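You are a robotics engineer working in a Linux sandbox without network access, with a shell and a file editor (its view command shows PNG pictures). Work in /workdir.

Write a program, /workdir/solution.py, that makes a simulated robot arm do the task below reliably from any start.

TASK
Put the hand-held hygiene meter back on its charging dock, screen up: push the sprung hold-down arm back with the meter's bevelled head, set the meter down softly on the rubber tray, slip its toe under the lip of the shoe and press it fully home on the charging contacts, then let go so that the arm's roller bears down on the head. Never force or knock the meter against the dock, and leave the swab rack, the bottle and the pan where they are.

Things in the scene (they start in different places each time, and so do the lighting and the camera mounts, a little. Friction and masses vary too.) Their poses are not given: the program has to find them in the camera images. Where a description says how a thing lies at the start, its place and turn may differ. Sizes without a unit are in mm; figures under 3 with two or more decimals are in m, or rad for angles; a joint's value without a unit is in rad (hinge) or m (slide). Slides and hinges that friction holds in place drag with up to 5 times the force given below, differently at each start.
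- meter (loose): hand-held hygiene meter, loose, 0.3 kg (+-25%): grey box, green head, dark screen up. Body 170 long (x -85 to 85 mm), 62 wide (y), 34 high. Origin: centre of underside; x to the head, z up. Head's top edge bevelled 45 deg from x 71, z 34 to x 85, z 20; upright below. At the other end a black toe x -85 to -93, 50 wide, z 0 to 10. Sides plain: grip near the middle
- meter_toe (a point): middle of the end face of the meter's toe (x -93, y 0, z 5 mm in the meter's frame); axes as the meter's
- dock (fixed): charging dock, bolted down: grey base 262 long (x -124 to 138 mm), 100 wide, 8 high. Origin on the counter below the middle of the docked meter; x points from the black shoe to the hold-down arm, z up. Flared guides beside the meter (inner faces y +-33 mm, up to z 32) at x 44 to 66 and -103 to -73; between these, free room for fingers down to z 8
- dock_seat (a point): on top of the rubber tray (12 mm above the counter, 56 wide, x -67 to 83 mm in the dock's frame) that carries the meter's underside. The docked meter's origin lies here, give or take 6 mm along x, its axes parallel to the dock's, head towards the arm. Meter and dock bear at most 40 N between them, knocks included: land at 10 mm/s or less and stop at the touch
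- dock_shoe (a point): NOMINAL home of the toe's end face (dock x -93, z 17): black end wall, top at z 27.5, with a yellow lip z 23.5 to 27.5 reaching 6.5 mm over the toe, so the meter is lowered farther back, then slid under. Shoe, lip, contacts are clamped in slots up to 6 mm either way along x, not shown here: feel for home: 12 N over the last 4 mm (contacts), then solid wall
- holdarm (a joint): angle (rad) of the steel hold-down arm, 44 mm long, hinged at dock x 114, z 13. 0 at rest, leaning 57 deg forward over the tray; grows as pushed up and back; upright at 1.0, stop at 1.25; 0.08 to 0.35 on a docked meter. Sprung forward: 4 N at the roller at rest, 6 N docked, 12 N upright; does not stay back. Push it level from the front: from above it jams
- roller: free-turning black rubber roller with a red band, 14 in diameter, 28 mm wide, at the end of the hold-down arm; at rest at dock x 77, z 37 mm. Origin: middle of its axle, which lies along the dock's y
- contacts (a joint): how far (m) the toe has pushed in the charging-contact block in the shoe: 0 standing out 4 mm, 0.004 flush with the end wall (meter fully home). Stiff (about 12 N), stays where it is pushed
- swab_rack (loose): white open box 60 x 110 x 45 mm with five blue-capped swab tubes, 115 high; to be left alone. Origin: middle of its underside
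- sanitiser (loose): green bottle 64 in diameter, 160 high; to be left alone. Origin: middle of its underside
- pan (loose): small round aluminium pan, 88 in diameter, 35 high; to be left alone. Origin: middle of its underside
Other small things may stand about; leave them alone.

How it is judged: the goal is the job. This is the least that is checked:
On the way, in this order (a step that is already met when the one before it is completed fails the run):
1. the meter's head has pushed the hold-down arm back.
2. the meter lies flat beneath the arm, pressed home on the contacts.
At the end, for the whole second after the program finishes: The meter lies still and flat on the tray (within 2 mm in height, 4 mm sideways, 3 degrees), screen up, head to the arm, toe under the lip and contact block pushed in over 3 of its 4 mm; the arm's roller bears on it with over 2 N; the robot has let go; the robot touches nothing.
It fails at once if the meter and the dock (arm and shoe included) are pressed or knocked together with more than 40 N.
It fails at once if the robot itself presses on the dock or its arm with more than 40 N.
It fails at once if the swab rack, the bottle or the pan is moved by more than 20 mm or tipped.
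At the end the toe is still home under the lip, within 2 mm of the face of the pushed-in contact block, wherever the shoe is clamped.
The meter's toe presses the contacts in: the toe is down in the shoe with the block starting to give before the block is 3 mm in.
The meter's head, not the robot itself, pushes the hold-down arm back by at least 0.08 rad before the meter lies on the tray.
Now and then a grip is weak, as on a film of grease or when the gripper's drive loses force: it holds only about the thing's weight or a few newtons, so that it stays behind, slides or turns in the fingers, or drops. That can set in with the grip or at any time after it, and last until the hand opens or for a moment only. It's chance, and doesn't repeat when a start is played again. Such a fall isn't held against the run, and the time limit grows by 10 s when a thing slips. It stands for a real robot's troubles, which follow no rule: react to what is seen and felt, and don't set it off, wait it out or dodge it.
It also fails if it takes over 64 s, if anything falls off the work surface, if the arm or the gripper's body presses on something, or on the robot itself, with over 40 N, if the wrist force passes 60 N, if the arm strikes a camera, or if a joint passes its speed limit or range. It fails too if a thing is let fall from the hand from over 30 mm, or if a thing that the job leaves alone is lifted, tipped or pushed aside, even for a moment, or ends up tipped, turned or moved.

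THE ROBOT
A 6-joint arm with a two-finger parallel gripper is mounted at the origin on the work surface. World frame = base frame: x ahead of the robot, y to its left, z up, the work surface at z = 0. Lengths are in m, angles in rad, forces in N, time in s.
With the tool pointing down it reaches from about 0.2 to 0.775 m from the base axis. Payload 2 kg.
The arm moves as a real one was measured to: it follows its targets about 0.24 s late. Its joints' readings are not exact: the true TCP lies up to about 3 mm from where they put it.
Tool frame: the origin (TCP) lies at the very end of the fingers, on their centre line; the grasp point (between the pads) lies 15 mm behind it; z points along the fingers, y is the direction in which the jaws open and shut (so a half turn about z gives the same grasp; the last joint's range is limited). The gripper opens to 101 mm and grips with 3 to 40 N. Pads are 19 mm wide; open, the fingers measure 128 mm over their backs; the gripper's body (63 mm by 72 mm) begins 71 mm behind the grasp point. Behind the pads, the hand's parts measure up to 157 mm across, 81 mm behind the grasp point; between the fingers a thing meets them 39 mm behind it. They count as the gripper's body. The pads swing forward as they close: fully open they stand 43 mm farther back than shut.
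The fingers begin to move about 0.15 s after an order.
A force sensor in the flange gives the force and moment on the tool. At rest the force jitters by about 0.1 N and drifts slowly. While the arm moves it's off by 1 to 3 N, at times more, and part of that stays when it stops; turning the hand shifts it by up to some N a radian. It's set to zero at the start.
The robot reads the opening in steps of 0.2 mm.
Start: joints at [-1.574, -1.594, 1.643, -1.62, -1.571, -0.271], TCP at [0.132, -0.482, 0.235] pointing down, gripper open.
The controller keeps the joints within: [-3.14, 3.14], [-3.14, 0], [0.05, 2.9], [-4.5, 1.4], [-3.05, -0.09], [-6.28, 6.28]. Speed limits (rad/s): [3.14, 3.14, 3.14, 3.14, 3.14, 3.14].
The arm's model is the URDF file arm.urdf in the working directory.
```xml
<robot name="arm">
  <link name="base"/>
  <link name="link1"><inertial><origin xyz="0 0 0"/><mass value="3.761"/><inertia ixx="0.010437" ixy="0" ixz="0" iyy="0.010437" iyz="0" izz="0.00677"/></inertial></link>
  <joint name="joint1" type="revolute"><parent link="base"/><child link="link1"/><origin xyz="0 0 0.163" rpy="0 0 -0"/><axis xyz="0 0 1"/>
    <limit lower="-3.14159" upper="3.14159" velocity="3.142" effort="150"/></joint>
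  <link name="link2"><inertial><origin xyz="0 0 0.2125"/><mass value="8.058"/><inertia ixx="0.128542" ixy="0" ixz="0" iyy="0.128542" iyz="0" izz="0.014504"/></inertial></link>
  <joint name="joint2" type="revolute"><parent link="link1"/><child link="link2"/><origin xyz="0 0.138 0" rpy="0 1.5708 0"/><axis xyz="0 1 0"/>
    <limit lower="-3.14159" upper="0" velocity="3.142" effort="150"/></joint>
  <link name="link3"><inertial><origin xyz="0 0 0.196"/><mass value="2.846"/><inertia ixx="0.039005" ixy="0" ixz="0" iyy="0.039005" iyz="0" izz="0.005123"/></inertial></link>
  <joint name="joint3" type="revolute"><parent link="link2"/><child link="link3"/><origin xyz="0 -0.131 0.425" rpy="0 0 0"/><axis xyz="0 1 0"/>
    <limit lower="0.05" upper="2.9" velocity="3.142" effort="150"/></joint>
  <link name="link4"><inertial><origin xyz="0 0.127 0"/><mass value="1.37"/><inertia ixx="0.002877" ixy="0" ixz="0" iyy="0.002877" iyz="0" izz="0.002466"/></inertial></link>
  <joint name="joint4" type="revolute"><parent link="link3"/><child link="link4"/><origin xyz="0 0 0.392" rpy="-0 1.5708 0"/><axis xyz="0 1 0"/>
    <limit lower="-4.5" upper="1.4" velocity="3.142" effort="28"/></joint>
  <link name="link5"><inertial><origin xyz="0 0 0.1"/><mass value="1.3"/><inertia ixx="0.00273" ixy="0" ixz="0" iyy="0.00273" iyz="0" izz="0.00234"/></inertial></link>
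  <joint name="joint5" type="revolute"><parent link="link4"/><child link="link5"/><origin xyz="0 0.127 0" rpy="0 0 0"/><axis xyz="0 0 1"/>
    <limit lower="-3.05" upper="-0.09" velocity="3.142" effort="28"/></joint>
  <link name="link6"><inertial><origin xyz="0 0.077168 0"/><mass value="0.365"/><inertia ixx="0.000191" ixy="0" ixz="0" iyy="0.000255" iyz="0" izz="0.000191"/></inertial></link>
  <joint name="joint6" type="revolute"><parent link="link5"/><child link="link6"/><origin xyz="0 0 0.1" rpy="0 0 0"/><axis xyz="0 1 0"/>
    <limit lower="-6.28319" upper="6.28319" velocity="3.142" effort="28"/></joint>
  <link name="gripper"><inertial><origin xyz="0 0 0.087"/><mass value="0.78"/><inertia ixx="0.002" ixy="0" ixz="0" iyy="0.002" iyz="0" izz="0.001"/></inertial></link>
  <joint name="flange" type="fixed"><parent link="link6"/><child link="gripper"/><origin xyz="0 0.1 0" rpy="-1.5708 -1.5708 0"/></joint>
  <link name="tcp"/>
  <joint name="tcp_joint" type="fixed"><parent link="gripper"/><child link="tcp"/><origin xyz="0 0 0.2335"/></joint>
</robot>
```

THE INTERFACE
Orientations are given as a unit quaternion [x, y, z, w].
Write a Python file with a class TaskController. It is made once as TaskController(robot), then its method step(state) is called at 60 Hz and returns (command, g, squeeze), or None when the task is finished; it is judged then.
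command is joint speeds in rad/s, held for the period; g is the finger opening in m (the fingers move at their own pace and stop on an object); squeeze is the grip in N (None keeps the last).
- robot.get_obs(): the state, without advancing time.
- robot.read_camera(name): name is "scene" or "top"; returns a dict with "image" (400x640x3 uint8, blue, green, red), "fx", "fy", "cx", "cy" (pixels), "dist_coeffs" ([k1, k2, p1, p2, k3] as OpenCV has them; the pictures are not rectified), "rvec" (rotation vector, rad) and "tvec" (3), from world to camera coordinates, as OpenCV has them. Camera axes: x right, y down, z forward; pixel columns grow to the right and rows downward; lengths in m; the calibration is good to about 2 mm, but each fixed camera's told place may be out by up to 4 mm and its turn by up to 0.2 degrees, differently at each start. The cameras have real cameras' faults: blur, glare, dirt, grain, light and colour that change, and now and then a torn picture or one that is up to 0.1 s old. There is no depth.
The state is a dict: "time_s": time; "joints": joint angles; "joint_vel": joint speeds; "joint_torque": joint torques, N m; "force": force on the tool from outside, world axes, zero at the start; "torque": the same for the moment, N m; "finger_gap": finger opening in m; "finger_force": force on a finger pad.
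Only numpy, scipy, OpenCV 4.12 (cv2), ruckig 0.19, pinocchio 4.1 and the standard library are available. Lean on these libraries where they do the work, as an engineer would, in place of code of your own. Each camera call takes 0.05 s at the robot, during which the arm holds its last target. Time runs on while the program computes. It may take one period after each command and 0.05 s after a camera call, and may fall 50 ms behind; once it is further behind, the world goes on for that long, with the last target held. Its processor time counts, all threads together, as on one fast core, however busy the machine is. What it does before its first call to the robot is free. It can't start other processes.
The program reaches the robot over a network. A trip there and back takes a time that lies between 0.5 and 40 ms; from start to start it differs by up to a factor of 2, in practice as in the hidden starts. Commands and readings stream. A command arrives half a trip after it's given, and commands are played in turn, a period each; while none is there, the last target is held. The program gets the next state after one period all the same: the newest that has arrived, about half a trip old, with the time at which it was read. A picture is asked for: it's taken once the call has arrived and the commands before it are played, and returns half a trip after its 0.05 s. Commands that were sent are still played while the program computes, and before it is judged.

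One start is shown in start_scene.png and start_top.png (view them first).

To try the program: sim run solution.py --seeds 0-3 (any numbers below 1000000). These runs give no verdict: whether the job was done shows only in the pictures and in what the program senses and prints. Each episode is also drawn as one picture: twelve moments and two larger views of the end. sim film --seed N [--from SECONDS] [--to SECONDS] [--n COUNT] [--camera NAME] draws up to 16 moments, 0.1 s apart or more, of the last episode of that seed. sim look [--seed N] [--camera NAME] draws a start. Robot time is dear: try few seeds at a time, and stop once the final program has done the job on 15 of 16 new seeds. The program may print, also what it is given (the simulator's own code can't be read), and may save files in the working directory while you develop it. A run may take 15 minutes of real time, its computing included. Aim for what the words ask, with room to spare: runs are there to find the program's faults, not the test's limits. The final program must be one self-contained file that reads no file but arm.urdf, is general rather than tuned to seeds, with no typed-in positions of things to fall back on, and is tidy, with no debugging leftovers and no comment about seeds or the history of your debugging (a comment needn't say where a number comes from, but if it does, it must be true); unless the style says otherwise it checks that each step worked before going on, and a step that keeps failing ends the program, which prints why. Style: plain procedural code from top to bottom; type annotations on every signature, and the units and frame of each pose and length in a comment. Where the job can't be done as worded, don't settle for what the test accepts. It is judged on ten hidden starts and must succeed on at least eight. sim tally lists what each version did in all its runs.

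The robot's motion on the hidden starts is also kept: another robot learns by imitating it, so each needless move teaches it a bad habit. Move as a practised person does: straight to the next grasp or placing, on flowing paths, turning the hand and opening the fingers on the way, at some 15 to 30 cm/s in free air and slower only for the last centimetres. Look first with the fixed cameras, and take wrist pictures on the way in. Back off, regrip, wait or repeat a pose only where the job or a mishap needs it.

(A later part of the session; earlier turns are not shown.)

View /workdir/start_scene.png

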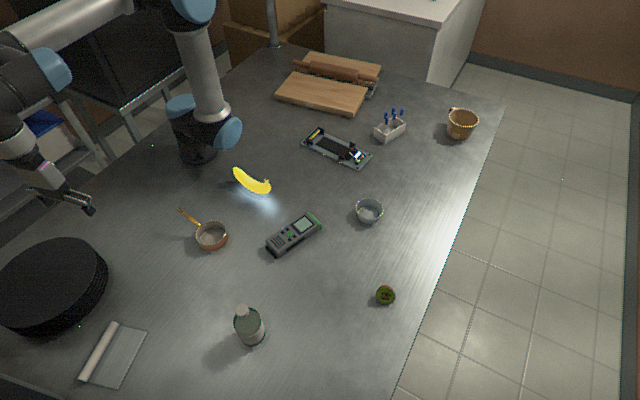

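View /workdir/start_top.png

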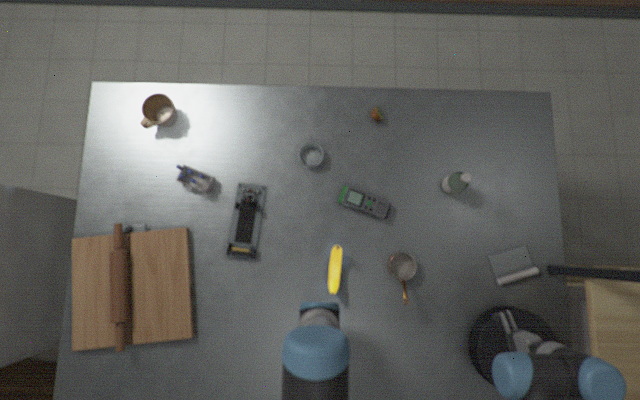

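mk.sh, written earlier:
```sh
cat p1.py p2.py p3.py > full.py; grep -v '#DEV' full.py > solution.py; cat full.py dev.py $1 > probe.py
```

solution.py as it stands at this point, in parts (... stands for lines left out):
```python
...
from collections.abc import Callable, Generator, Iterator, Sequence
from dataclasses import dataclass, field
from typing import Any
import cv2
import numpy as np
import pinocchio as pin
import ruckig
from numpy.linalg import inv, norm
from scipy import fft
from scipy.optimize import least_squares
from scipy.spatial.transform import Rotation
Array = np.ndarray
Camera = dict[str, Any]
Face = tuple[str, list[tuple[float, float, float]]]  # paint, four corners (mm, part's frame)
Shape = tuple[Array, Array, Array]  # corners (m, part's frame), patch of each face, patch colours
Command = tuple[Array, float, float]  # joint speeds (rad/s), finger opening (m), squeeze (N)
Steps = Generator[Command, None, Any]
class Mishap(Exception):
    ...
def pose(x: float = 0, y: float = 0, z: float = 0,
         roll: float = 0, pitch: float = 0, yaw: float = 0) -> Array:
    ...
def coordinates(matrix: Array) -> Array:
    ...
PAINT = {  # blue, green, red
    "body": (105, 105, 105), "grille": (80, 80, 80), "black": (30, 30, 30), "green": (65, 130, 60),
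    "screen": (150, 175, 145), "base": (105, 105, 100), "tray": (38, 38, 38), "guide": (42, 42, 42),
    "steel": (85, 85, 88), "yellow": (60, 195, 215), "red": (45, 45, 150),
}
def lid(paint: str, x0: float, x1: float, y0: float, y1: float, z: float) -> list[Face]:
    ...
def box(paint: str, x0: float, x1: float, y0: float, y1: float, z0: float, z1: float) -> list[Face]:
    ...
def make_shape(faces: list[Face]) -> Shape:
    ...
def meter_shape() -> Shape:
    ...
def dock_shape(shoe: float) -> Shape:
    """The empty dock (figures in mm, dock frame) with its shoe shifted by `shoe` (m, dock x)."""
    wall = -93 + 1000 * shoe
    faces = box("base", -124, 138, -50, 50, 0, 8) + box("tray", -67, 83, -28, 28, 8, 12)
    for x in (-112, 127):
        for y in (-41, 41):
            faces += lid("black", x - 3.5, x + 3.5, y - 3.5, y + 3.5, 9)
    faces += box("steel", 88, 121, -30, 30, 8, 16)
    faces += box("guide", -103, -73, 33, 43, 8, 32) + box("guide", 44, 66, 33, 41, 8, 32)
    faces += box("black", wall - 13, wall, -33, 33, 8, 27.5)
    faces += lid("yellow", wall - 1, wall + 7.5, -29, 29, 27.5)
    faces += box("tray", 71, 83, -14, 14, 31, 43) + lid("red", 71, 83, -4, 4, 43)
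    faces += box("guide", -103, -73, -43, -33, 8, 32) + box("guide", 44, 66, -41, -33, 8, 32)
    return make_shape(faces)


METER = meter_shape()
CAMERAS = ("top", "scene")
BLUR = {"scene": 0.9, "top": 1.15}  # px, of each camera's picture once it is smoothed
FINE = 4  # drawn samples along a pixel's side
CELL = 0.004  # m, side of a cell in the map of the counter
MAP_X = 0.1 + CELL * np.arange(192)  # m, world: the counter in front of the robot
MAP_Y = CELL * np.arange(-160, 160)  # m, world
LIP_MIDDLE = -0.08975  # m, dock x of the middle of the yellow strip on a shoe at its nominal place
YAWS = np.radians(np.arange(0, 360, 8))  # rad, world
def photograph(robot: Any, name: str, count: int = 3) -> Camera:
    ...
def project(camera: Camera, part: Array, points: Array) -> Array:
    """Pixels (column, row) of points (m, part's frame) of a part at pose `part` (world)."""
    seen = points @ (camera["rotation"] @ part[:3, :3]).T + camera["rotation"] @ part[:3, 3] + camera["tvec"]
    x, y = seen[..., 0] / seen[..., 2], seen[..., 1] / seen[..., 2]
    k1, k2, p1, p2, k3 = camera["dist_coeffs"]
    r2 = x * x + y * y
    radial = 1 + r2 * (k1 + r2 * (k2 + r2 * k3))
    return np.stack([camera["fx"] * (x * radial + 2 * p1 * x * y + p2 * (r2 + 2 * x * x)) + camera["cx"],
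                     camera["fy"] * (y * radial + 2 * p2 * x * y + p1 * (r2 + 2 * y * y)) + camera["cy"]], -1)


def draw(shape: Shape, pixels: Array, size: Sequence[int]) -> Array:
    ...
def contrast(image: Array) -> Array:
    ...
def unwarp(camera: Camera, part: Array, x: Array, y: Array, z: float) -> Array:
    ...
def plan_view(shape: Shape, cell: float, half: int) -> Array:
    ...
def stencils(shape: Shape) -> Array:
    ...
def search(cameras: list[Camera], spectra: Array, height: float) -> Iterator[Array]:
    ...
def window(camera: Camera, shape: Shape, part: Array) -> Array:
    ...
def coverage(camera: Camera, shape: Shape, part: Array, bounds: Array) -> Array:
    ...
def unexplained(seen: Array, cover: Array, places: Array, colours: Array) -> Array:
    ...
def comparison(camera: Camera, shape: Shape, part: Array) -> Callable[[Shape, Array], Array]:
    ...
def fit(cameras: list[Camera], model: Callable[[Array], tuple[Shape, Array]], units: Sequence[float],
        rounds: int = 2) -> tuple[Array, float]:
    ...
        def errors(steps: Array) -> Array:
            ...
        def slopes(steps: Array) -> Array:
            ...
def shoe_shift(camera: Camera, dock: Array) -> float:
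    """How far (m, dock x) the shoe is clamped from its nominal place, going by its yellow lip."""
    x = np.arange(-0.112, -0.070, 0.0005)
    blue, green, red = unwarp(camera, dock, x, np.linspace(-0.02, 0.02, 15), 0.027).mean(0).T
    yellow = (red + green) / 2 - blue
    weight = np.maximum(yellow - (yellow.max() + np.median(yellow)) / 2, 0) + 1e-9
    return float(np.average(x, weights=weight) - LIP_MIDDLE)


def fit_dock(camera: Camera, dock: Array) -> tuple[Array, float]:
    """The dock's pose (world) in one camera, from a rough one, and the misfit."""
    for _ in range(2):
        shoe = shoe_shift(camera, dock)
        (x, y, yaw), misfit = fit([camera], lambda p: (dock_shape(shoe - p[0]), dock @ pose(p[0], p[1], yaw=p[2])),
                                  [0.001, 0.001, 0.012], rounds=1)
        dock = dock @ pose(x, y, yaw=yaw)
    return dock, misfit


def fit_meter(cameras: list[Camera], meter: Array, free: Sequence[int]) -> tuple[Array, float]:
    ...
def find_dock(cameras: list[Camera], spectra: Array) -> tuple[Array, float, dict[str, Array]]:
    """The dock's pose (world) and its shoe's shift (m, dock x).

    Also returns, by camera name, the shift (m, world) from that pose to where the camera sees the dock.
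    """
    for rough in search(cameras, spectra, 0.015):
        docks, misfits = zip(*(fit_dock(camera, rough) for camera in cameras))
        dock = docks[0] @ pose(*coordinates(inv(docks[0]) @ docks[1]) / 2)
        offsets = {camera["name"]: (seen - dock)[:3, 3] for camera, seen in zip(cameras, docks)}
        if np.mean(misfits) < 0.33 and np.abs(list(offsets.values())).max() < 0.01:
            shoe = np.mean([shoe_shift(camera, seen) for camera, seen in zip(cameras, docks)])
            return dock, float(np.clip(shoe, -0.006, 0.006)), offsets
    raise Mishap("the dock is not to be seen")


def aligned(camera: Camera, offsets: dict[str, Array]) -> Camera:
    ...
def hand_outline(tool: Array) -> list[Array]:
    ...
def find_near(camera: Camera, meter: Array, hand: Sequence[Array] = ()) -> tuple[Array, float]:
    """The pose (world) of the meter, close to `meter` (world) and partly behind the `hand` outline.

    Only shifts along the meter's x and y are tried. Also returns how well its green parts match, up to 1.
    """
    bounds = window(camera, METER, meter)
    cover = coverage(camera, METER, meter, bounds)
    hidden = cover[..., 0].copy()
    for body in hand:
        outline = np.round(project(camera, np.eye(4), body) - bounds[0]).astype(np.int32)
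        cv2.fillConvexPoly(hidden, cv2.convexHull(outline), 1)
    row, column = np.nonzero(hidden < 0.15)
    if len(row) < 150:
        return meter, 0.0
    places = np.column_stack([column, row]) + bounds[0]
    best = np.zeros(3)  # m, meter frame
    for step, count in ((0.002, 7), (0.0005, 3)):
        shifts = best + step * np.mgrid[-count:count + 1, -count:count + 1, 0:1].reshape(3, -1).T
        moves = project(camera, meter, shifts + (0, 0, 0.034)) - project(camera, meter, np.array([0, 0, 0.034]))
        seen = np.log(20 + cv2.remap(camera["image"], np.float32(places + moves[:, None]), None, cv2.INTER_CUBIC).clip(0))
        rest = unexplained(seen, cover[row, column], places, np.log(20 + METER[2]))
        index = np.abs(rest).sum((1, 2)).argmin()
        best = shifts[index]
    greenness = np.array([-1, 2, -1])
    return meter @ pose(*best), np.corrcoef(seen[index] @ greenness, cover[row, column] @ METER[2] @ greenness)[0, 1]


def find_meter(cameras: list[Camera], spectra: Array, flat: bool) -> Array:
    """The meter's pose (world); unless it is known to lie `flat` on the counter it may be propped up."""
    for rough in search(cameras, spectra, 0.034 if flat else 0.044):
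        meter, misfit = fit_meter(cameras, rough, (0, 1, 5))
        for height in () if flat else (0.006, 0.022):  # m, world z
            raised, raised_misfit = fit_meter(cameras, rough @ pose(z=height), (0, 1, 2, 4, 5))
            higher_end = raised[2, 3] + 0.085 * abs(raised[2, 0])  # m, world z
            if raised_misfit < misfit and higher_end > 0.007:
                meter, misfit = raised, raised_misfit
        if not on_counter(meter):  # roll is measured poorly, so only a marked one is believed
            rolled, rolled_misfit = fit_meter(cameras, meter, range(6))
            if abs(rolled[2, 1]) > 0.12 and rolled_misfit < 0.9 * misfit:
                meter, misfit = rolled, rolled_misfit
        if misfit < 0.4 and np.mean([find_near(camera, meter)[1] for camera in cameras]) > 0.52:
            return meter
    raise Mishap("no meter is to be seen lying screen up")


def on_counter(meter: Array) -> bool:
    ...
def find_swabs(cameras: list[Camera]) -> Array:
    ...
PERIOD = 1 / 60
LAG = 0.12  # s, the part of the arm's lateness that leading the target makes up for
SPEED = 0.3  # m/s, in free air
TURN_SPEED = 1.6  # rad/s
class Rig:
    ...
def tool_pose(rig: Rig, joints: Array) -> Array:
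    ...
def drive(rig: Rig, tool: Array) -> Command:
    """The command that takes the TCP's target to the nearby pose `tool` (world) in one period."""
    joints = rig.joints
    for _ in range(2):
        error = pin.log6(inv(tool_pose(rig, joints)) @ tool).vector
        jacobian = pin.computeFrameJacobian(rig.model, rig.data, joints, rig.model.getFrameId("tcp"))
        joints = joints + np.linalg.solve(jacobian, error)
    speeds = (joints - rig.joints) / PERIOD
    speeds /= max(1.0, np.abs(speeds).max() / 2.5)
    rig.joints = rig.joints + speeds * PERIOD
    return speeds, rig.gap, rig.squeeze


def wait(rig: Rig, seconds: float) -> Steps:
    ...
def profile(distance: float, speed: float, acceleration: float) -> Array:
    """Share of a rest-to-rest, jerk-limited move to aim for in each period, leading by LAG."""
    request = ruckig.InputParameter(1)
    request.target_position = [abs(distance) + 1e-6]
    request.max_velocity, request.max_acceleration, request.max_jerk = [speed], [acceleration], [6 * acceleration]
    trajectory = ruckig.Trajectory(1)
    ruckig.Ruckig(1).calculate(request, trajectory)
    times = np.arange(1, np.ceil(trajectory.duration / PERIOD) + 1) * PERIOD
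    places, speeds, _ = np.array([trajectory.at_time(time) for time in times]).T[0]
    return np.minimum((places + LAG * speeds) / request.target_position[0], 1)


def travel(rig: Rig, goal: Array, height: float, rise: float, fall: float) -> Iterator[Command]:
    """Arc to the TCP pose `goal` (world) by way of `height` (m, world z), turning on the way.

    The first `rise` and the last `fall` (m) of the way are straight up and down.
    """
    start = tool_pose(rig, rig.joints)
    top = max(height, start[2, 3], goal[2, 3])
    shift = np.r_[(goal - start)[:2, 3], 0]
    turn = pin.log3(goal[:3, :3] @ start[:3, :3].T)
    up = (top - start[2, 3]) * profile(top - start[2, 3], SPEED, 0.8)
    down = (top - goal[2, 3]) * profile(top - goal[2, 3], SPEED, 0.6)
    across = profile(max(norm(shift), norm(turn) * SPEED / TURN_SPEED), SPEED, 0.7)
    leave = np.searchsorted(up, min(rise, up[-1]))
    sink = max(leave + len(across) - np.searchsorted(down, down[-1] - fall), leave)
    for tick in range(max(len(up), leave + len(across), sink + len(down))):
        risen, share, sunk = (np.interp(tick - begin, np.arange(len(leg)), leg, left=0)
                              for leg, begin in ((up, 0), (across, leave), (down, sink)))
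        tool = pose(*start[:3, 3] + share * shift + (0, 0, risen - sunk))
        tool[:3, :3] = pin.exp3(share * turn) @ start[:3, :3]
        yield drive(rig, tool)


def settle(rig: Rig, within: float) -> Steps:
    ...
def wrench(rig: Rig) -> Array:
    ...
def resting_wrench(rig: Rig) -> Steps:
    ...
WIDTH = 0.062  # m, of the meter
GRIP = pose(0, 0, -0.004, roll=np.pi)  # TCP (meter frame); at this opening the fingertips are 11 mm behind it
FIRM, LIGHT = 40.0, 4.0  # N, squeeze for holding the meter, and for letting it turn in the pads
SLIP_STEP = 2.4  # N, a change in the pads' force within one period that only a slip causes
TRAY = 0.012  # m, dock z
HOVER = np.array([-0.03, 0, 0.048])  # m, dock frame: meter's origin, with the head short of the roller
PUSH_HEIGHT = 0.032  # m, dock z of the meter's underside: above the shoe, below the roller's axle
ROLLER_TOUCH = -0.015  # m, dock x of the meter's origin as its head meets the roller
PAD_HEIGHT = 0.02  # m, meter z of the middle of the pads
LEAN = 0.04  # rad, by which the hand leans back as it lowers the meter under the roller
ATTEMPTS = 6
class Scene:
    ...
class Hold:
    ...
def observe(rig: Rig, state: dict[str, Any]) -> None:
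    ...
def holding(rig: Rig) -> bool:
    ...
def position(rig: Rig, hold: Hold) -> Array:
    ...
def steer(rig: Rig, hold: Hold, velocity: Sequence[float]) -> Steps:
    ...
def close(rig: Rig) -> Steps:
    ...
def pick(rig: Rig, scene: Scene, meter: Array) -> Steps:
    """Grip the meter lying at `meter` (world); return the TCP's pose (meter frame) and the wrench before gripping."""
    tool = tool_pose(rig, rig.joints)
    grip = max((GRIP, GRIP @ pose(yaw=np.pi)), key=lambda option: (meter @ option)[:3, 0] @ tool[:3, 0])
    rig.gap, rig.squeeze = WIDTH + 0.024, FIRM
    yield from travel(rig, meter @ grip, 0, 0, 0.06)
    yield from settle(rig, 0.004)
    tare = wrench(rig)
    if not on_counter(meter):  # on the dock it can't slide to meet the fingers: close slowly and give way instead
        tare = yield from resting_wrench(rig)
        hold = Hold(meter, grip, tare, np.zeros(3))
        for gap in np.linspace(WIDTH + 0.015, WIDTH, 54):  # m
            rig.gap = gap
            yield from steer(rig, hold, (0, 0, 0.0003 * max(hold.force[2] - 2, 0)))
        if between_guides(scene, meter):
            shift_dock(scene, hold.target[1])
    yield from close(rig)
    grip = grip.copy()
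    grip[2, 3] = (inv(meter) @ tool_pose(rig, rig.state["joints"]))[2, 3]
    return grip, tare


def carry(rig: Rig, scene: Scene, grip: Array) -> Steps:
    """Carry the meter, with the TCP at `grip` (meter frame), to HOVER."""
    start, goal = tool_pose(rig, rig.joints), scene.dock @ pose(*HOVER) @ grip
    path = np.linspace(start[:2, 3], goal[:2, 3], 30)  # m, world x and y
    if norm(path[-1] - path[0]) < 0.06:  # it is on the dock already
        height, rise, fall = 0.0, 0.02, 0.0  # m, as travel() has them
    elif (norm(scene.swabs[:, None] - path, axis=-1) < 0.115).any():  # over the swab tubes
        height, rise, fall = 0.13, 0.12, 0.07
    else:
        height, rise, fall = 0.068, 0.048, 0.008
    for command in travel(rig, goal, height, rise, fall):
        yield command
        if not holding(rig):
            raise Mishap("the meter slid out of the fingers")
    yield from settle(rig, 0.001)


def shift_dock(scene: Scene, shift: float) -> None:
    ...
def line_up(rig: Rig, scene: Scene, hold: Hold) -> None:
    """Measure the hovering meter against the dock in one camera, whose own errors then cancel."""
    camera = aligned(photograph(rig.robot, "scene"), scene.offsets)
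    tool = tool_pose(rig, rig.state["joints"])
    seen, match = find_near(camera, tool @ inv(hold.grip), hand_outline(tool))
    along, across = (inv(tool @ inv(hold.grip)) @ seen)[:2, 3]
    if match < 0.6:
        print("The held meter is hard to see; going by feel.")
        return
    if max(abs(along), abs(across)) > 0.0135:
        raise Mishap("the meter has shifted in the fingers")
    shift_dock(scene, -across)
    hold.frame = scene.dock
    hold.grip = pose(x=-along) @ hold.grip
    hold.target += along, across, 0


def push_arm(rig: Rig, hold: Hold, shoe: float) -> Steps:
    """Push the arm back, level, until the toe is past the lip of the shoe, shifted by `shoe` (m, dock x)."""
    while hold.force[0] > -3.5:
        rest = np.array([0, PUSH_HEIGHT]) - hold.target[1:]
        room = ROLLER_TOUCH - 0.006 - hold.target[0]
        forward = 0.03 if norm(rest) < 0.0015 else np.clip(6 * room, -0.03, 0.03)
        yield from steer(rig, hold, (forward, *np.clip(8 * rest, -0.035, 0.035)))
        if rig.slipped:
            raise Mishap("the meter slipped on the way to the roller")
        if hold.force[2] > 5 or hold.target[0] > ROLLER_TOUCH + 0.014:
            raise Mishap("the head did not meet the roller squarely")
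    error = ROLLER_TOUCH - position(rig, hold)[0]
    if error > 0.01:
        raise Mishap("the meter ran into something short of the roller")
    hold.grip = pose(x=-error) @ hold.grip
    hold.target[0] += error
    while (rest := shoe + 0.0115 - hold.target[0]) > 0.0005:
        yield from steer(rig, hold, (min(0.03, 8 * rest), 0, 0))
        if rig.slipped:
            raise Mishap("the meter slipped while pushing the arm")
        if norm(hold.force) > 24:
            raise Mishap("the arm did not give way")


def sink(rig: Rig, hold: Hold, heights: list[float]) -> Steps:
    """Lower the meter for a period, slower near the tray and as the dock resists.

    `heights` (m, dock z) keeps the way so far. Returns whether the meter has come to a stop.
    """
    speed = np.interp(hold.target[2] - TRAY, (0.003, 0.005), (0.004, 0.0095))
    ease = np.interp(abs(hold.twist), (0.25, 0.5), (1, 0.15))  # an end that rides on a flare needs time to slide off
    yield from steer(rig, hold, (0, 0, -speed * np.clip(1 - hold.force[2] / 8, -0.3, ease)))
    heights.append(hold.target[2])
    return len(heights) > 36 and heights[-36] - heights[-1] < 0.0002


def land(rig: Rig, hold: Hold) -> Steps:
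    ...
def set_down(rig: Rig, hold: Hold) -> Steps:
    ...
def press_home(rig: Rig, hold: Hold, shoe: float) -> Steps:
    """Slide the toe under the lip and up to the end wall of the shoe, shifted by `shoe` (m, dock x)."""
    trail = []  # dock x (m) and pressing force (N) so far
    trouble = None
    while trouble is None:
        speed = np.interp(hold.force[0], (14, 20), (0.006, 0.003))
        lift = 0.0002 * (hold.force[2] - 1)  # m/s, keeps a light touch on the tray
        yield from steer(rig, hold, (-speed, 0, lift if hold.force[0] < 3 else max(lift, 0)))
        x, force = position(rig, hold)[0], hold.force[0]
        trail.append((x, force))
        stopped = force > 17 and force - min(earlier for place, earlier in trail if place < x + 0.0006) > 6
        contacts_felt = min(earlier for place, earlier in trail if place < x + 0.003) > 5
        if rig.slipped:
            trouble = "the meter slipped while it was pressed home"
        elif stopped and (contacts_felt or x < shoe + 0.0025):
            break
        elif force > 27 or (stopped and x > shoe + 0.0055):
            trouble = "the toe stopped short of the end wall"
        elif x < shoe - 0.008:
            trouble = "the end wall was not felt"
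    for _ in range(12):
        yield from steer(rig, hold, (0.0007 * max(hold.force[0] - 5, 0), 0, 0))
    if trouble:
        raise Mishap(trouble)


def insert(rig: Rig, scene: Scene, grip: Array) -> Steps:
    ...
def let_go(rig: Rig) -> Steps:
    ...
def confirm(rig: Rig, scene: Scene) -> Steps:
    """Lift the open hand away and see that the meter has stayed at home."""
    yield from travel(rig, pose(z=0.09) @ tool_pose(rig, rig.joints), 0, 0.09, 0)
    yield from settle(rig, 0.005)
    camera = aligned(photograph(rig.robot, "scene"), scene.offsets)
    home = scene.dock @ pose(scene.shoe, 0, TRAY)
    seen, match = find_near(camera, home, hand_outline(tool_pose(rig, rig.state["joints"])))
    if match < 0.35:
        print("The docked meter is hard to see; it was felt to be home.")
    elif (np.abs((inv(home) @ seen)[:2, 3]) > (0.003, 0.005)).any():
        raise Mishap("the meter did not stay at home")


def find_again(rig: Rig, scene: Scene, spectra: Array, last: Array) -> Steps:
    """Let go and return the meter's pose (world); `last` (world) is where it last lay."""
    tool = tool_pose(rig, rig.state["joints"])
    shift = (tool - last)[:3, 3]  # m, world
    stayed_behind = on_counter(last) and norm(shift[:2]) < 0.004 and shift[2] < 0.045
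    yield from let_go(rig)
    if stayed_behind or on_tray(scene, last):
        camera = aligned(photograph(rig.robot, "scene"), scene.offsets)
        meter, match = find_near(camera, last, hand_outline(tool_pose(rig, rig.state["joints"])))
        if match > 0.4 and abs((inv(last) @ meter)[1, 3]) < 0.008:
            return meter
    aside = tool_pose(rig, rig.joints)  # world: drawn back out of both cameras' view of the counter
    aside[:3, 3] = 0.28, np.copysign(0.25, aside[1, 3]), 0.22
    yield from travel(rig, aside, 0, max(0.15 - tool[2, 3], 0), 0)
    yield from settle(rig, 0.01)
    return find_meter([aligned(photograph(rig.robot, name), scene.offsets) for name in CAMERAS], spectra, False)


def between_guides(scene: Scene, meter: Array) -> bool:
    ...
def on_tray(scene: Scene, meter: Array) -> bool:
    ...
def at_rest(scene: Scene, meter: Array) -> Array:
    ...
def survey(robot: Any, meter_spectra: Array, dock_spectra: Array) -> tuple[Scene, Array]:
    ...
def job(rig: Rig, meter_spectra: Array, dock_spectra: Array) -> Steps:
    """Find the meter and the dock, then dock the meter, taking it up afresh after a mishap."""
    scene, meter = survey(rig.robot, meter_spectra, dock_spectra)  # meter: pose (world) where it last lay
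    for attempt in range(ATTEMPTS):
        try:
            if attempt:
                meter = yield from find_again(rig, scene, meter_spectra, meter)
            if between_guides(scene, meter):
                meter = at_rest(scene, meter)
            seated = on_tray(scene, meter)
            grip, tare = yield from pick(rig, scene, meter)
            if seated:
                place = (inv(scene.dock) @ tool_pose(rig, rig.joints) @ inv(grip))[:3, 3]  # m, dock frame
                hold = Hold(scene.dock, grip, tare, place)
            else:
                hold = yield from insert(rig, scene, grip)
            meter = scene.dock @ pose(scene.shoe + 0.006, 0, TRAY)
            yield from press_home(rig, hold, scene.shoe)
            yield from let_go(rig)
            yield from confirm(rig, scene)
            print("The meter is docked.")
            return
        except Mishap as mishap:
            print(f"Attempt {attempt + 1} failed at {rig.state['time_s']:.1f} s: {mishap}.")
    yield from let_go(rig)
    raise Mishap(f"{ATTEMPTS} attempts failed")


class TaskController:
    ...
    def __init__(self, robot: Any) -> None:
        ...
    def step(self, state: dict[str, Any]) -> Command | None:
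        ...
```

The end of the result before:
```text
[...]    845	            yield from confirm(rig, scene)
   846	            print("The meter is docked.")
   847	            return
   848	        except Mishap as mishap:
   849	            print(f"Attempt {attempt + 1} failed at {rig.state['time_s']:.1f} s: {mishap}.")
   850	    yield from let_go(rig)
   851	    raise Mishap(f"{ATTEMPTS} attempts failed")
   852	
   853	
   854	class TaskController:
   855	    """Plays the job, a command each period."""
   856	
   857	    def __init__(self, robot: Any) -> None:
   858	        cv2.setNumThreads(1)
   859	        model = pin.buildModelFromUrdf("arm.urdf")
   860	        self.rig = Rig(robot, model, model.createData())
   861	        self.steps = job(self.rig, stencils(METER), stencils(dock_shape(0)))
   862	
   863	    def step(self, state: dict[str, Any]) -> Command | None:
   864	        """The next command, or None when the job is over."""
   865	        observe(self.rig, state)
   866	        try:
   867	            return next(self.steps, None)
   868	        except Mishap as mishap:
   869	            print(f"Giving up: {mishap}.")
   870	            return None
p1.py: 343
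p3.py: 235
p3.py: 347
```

```bash
cd /workdir && python - <<'E'
def sub(f, pairs):
    s=open(f).read()
    for a,b in pairs:
        assert s.count(a)==1,(f,a,s.count(a))
        s=s.replace(a,b)
    open(f,'w').write(s)
sub('p1.py',[
("""        seen = np.log(20 + cv2.remap(camera["image"], np.float32(places + moves[:, None]), None, cv2.INTER_CUBIC).clip(0))
""","""        samples = cv2.remap(camera["image"], np.float32(places + moves[:, None]), None, cv2.INTER_CUBIC)
        seen = np.log(20 + samples.clip(0))
"""),
("    wall = -93 + 1000 * shoe\n","    wall = -93 + 1000 * shoe  # mm, dock x\n"),
("    x = np.arange(-0.112, -0.070, 0.0005)\n","    x = np.arange(-0.112, -0.070, 0.0005)  # m, dock frame\n"),
("        shoe = shoe_shift(camera, dock)\n","        shoe = shoe_shift(camera, dock)  # m, dock x\n"),
("(0.0005, 3)):\n","(0.0005, 3)):  # m, and steps either way\n"),
("    for rough in search(cameras, spectra, 0.015):\n","    for rough in search(cameras, spectra, 0.015):  # pose (world), as are the docks\n"),
("0.034 if flat else 0.044):\n","0.034 if flat else 0.044):  # pose (world), as are the fits\n"),
("    seen = points @ (camera[\"rotation\"] @ part[:3, :3]).T + camera[\"rotation\"] @ part[:3, 3] + camera[\"tvec\"]\n",
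 "    rotation = camera[\"rotation\"]\n    seen = points @ (rotation @ part[:3, :3]).T + rotation @ part[:3, 3] + camera[\"tvec\"]  # m, camera frame\n"),
])
sub('p2.py',[
("@ tool).vector\n","@ tool).vector  # m and rad, tool frame\n"),
('"""Share of a rest-to-rest, jerk-limited move to aim for in each period, leading by LAG."""','"""Share of a rest-to-rest, jerk-limited move (m, m/s, m/s^2) to aim for in each period, leading by LAG."""'),
("    start = tool_pose(rig, rig.joints)\n","    start = tool_pose(rig, rig.joints)  # world\n"),
("goal[2, 3])\n    shift = np.r_[(goal - start)[:2, 3], 0]\n","goal[2, 3])  # m, world z\n    shift = np.r_[(goal - start)[:2, 3], 0]  # m, world\n"),
("start[:3, :3].T)\n","start[:3, :3].T)  # rad, world\n"),
("SPEED, 0.8)\n","SPEED, 0.8)  # m, period by period\n"),
("SPEED, 0.6)\n","SPEED, 0.6)  # m, period by period\n"),
("(0, 0, risen - sunk))\n","(0, 0, risen - sunk))  # world\n"),
])
sub('p3.py',[
("    tool = tool_pose(rig, rig.joints)\n    grip = max","    tool = tool_pose(rig, rig.joints)  # world\n    grip = max"),
("scene.dock @ pose(*HOVER) @ grip\n","scene.dock @ pose(*HOVER) @ grip  # TCP poses (world)\n"),
("    tool = tool_pose(rig, rig.state[\"joints\"])\n    seen, match","    tool = tool_pose(rig, rig.state[\"joints\"])  # world\n    seen, match"),
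("@ seen)[:2, 3]\n    print('hover","@ seen)[:2, 3]  # m, meter frame\n    print('hover"),
("- hold.target[1:]\n","- hold.target[1:]  # m, dock y and z still to go\n"),
("0.006 - hold.target[0]\n","0.006 - hold.target[0]  # m, dock x that is free of the roller\n"),
("np.clip(6 * room, -0.03, 0.03)\n","np.clip(6 * room, -0.03, 0.03)  # m/s\n"),
("position(rig, hold)[0]\n    print('roller","position(rig, hold)[0]  # m, dock x\n    print('roller"),
("hold.target[0]) > 0.0005:\n","hold.target[0]) > 0.0005:  # m, dock x\n"),
("(0.004, 0.0095))\n","(0.004, 0.0095))  # m/s\n"),
("(0.006, 0.003))\n","(0.006, 0.003))  # m/s\n"),
("hold.force[0]\n        trail","hold.force[0]  # m and N, dock x\n        trail"),
("pose(scene.shoe, 0, TRAY)\n    seen","pose(scene.shoe, 0, TRAY)  # meter's pose (world)\n    seen"),
("    tool = tool_pose(rig, rig.state[\"joints\"])\n    shift","    tool = tool_pose(rig, rig.state[\"joints\"])  # world\n    shift"),
("    aside[:3, 3] = 0.28, np.copysign(0.25, aside[1, 3]), 0.22\n","    aside[:3, 3] = 0.28, np.copysign(0.25, aside[1, 3]), 0.22  # m, world\n"),
("pose(scene.shoe + 0.006, 0, TRAY)\n","pose(scene.shoe + 0.006, 0, TRAY)  # world: on the tray, short of home\n"),
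("for gap in np.linspace(WIDTH + 0.015, WIDTH, 54):  # m","for gap in np.linspace(WIDTH + 0.015, WIDTH, 54):  # m, finger opening"),
])
E
sh mk.sh; awk 'length>120{print FILENAME": "FNR}' solution.py; grep -n -i "seed\|debug\|DEV" solution.py; python -m pyflakes solution.py 2>&1 | head; sed -n 590,606p solution.py; md5sum solution.py
sim run solution.py --seeds 100-103
```

```text
    grip = grip.copy()
    grip[2, 3] = (inv(meter) @ tool_pose(rig, rig.state["joints"]))[2, 3]
    return grip, tare


def carry(rig: Rig, scene: Scene, grip: Array) -> Steps:
    """Carry the meter, with the TCP at `grip` (meter frame), to HOVER."""
    start, goal = tool_pose(rig, rig.joints), scene.dock @ pose(*HOVER) @ grip  # TCP poses (world)
    path = np.linspace(start[:2, 3], goal[:2, 3], 30)  # m, world x and y
    if norm(path[-1] - path[0]) < 0.06:  # it is on the dock already
        height, rise, fall = 0.0, 0.02, 0.0  # m, as travel() has them
    elif (norm(scene.swabs[:, None] - path, axis=-1) < 0.115).any():  # over the swab tubes
        height, rise, fall = 0.13, 0.12, 0.07
    else:
        height, rise, fall = 0.068, 0.048, 0.008
    for command in travel(rig, goal, height, rise, fall):
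        yield command
2919d1ae7dcff97690191455356768c9  solution.py
seed 100: ran (17.06 s, 0.59 s of it while the program computed)
  peaks (forces smoothed over 0.04 s; joint_speed as a share of its limit): {'wrist_N': 19.67, 'joint_speed': 0.34}
  printed:
    The meter is docked.
seed 101: ran (17.38 s, 0.57 s of it while the program computed)
  peaks (forces smoothed over 0.04 s; joint_speed as a share of its limit): {'wrist_N': 19.37, 'joint_speed': 0.23}
  printed:
    The meter is docked.
seed 102: ran (16.72 s, 0.35 s of it while the program computed)
  peaks (forces smoothed over 0.04 s; joint_speed as a share of its limit): {'wrist_N': 20.7, 'joint_speed': 0.24}
  printed:
    The meter is docked.
seed 103: ran (17.0 s, 0.4 s of it while the program computed)
  peaks (forces smoothed over 0.04 s; joint_speed as a share of its limit): {'wrist_N': 20.04, 'joint_speed': 0.41}
  printed:
    The meter is docked.
seed 100 drawn, picture: /workdir/pics/film_54_100.png
seed 101 drawn, picture: /workdir/pics/film_54_101.png
seed 102 drawn, picture: /workdir/pics/film_54_102.png
seed 103 drawn, picture: /workdir/pics/film_54_103.png
4 run
```

View /workdir/pics/film_54_100.png

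View /workdir/pics/film_54_103.png

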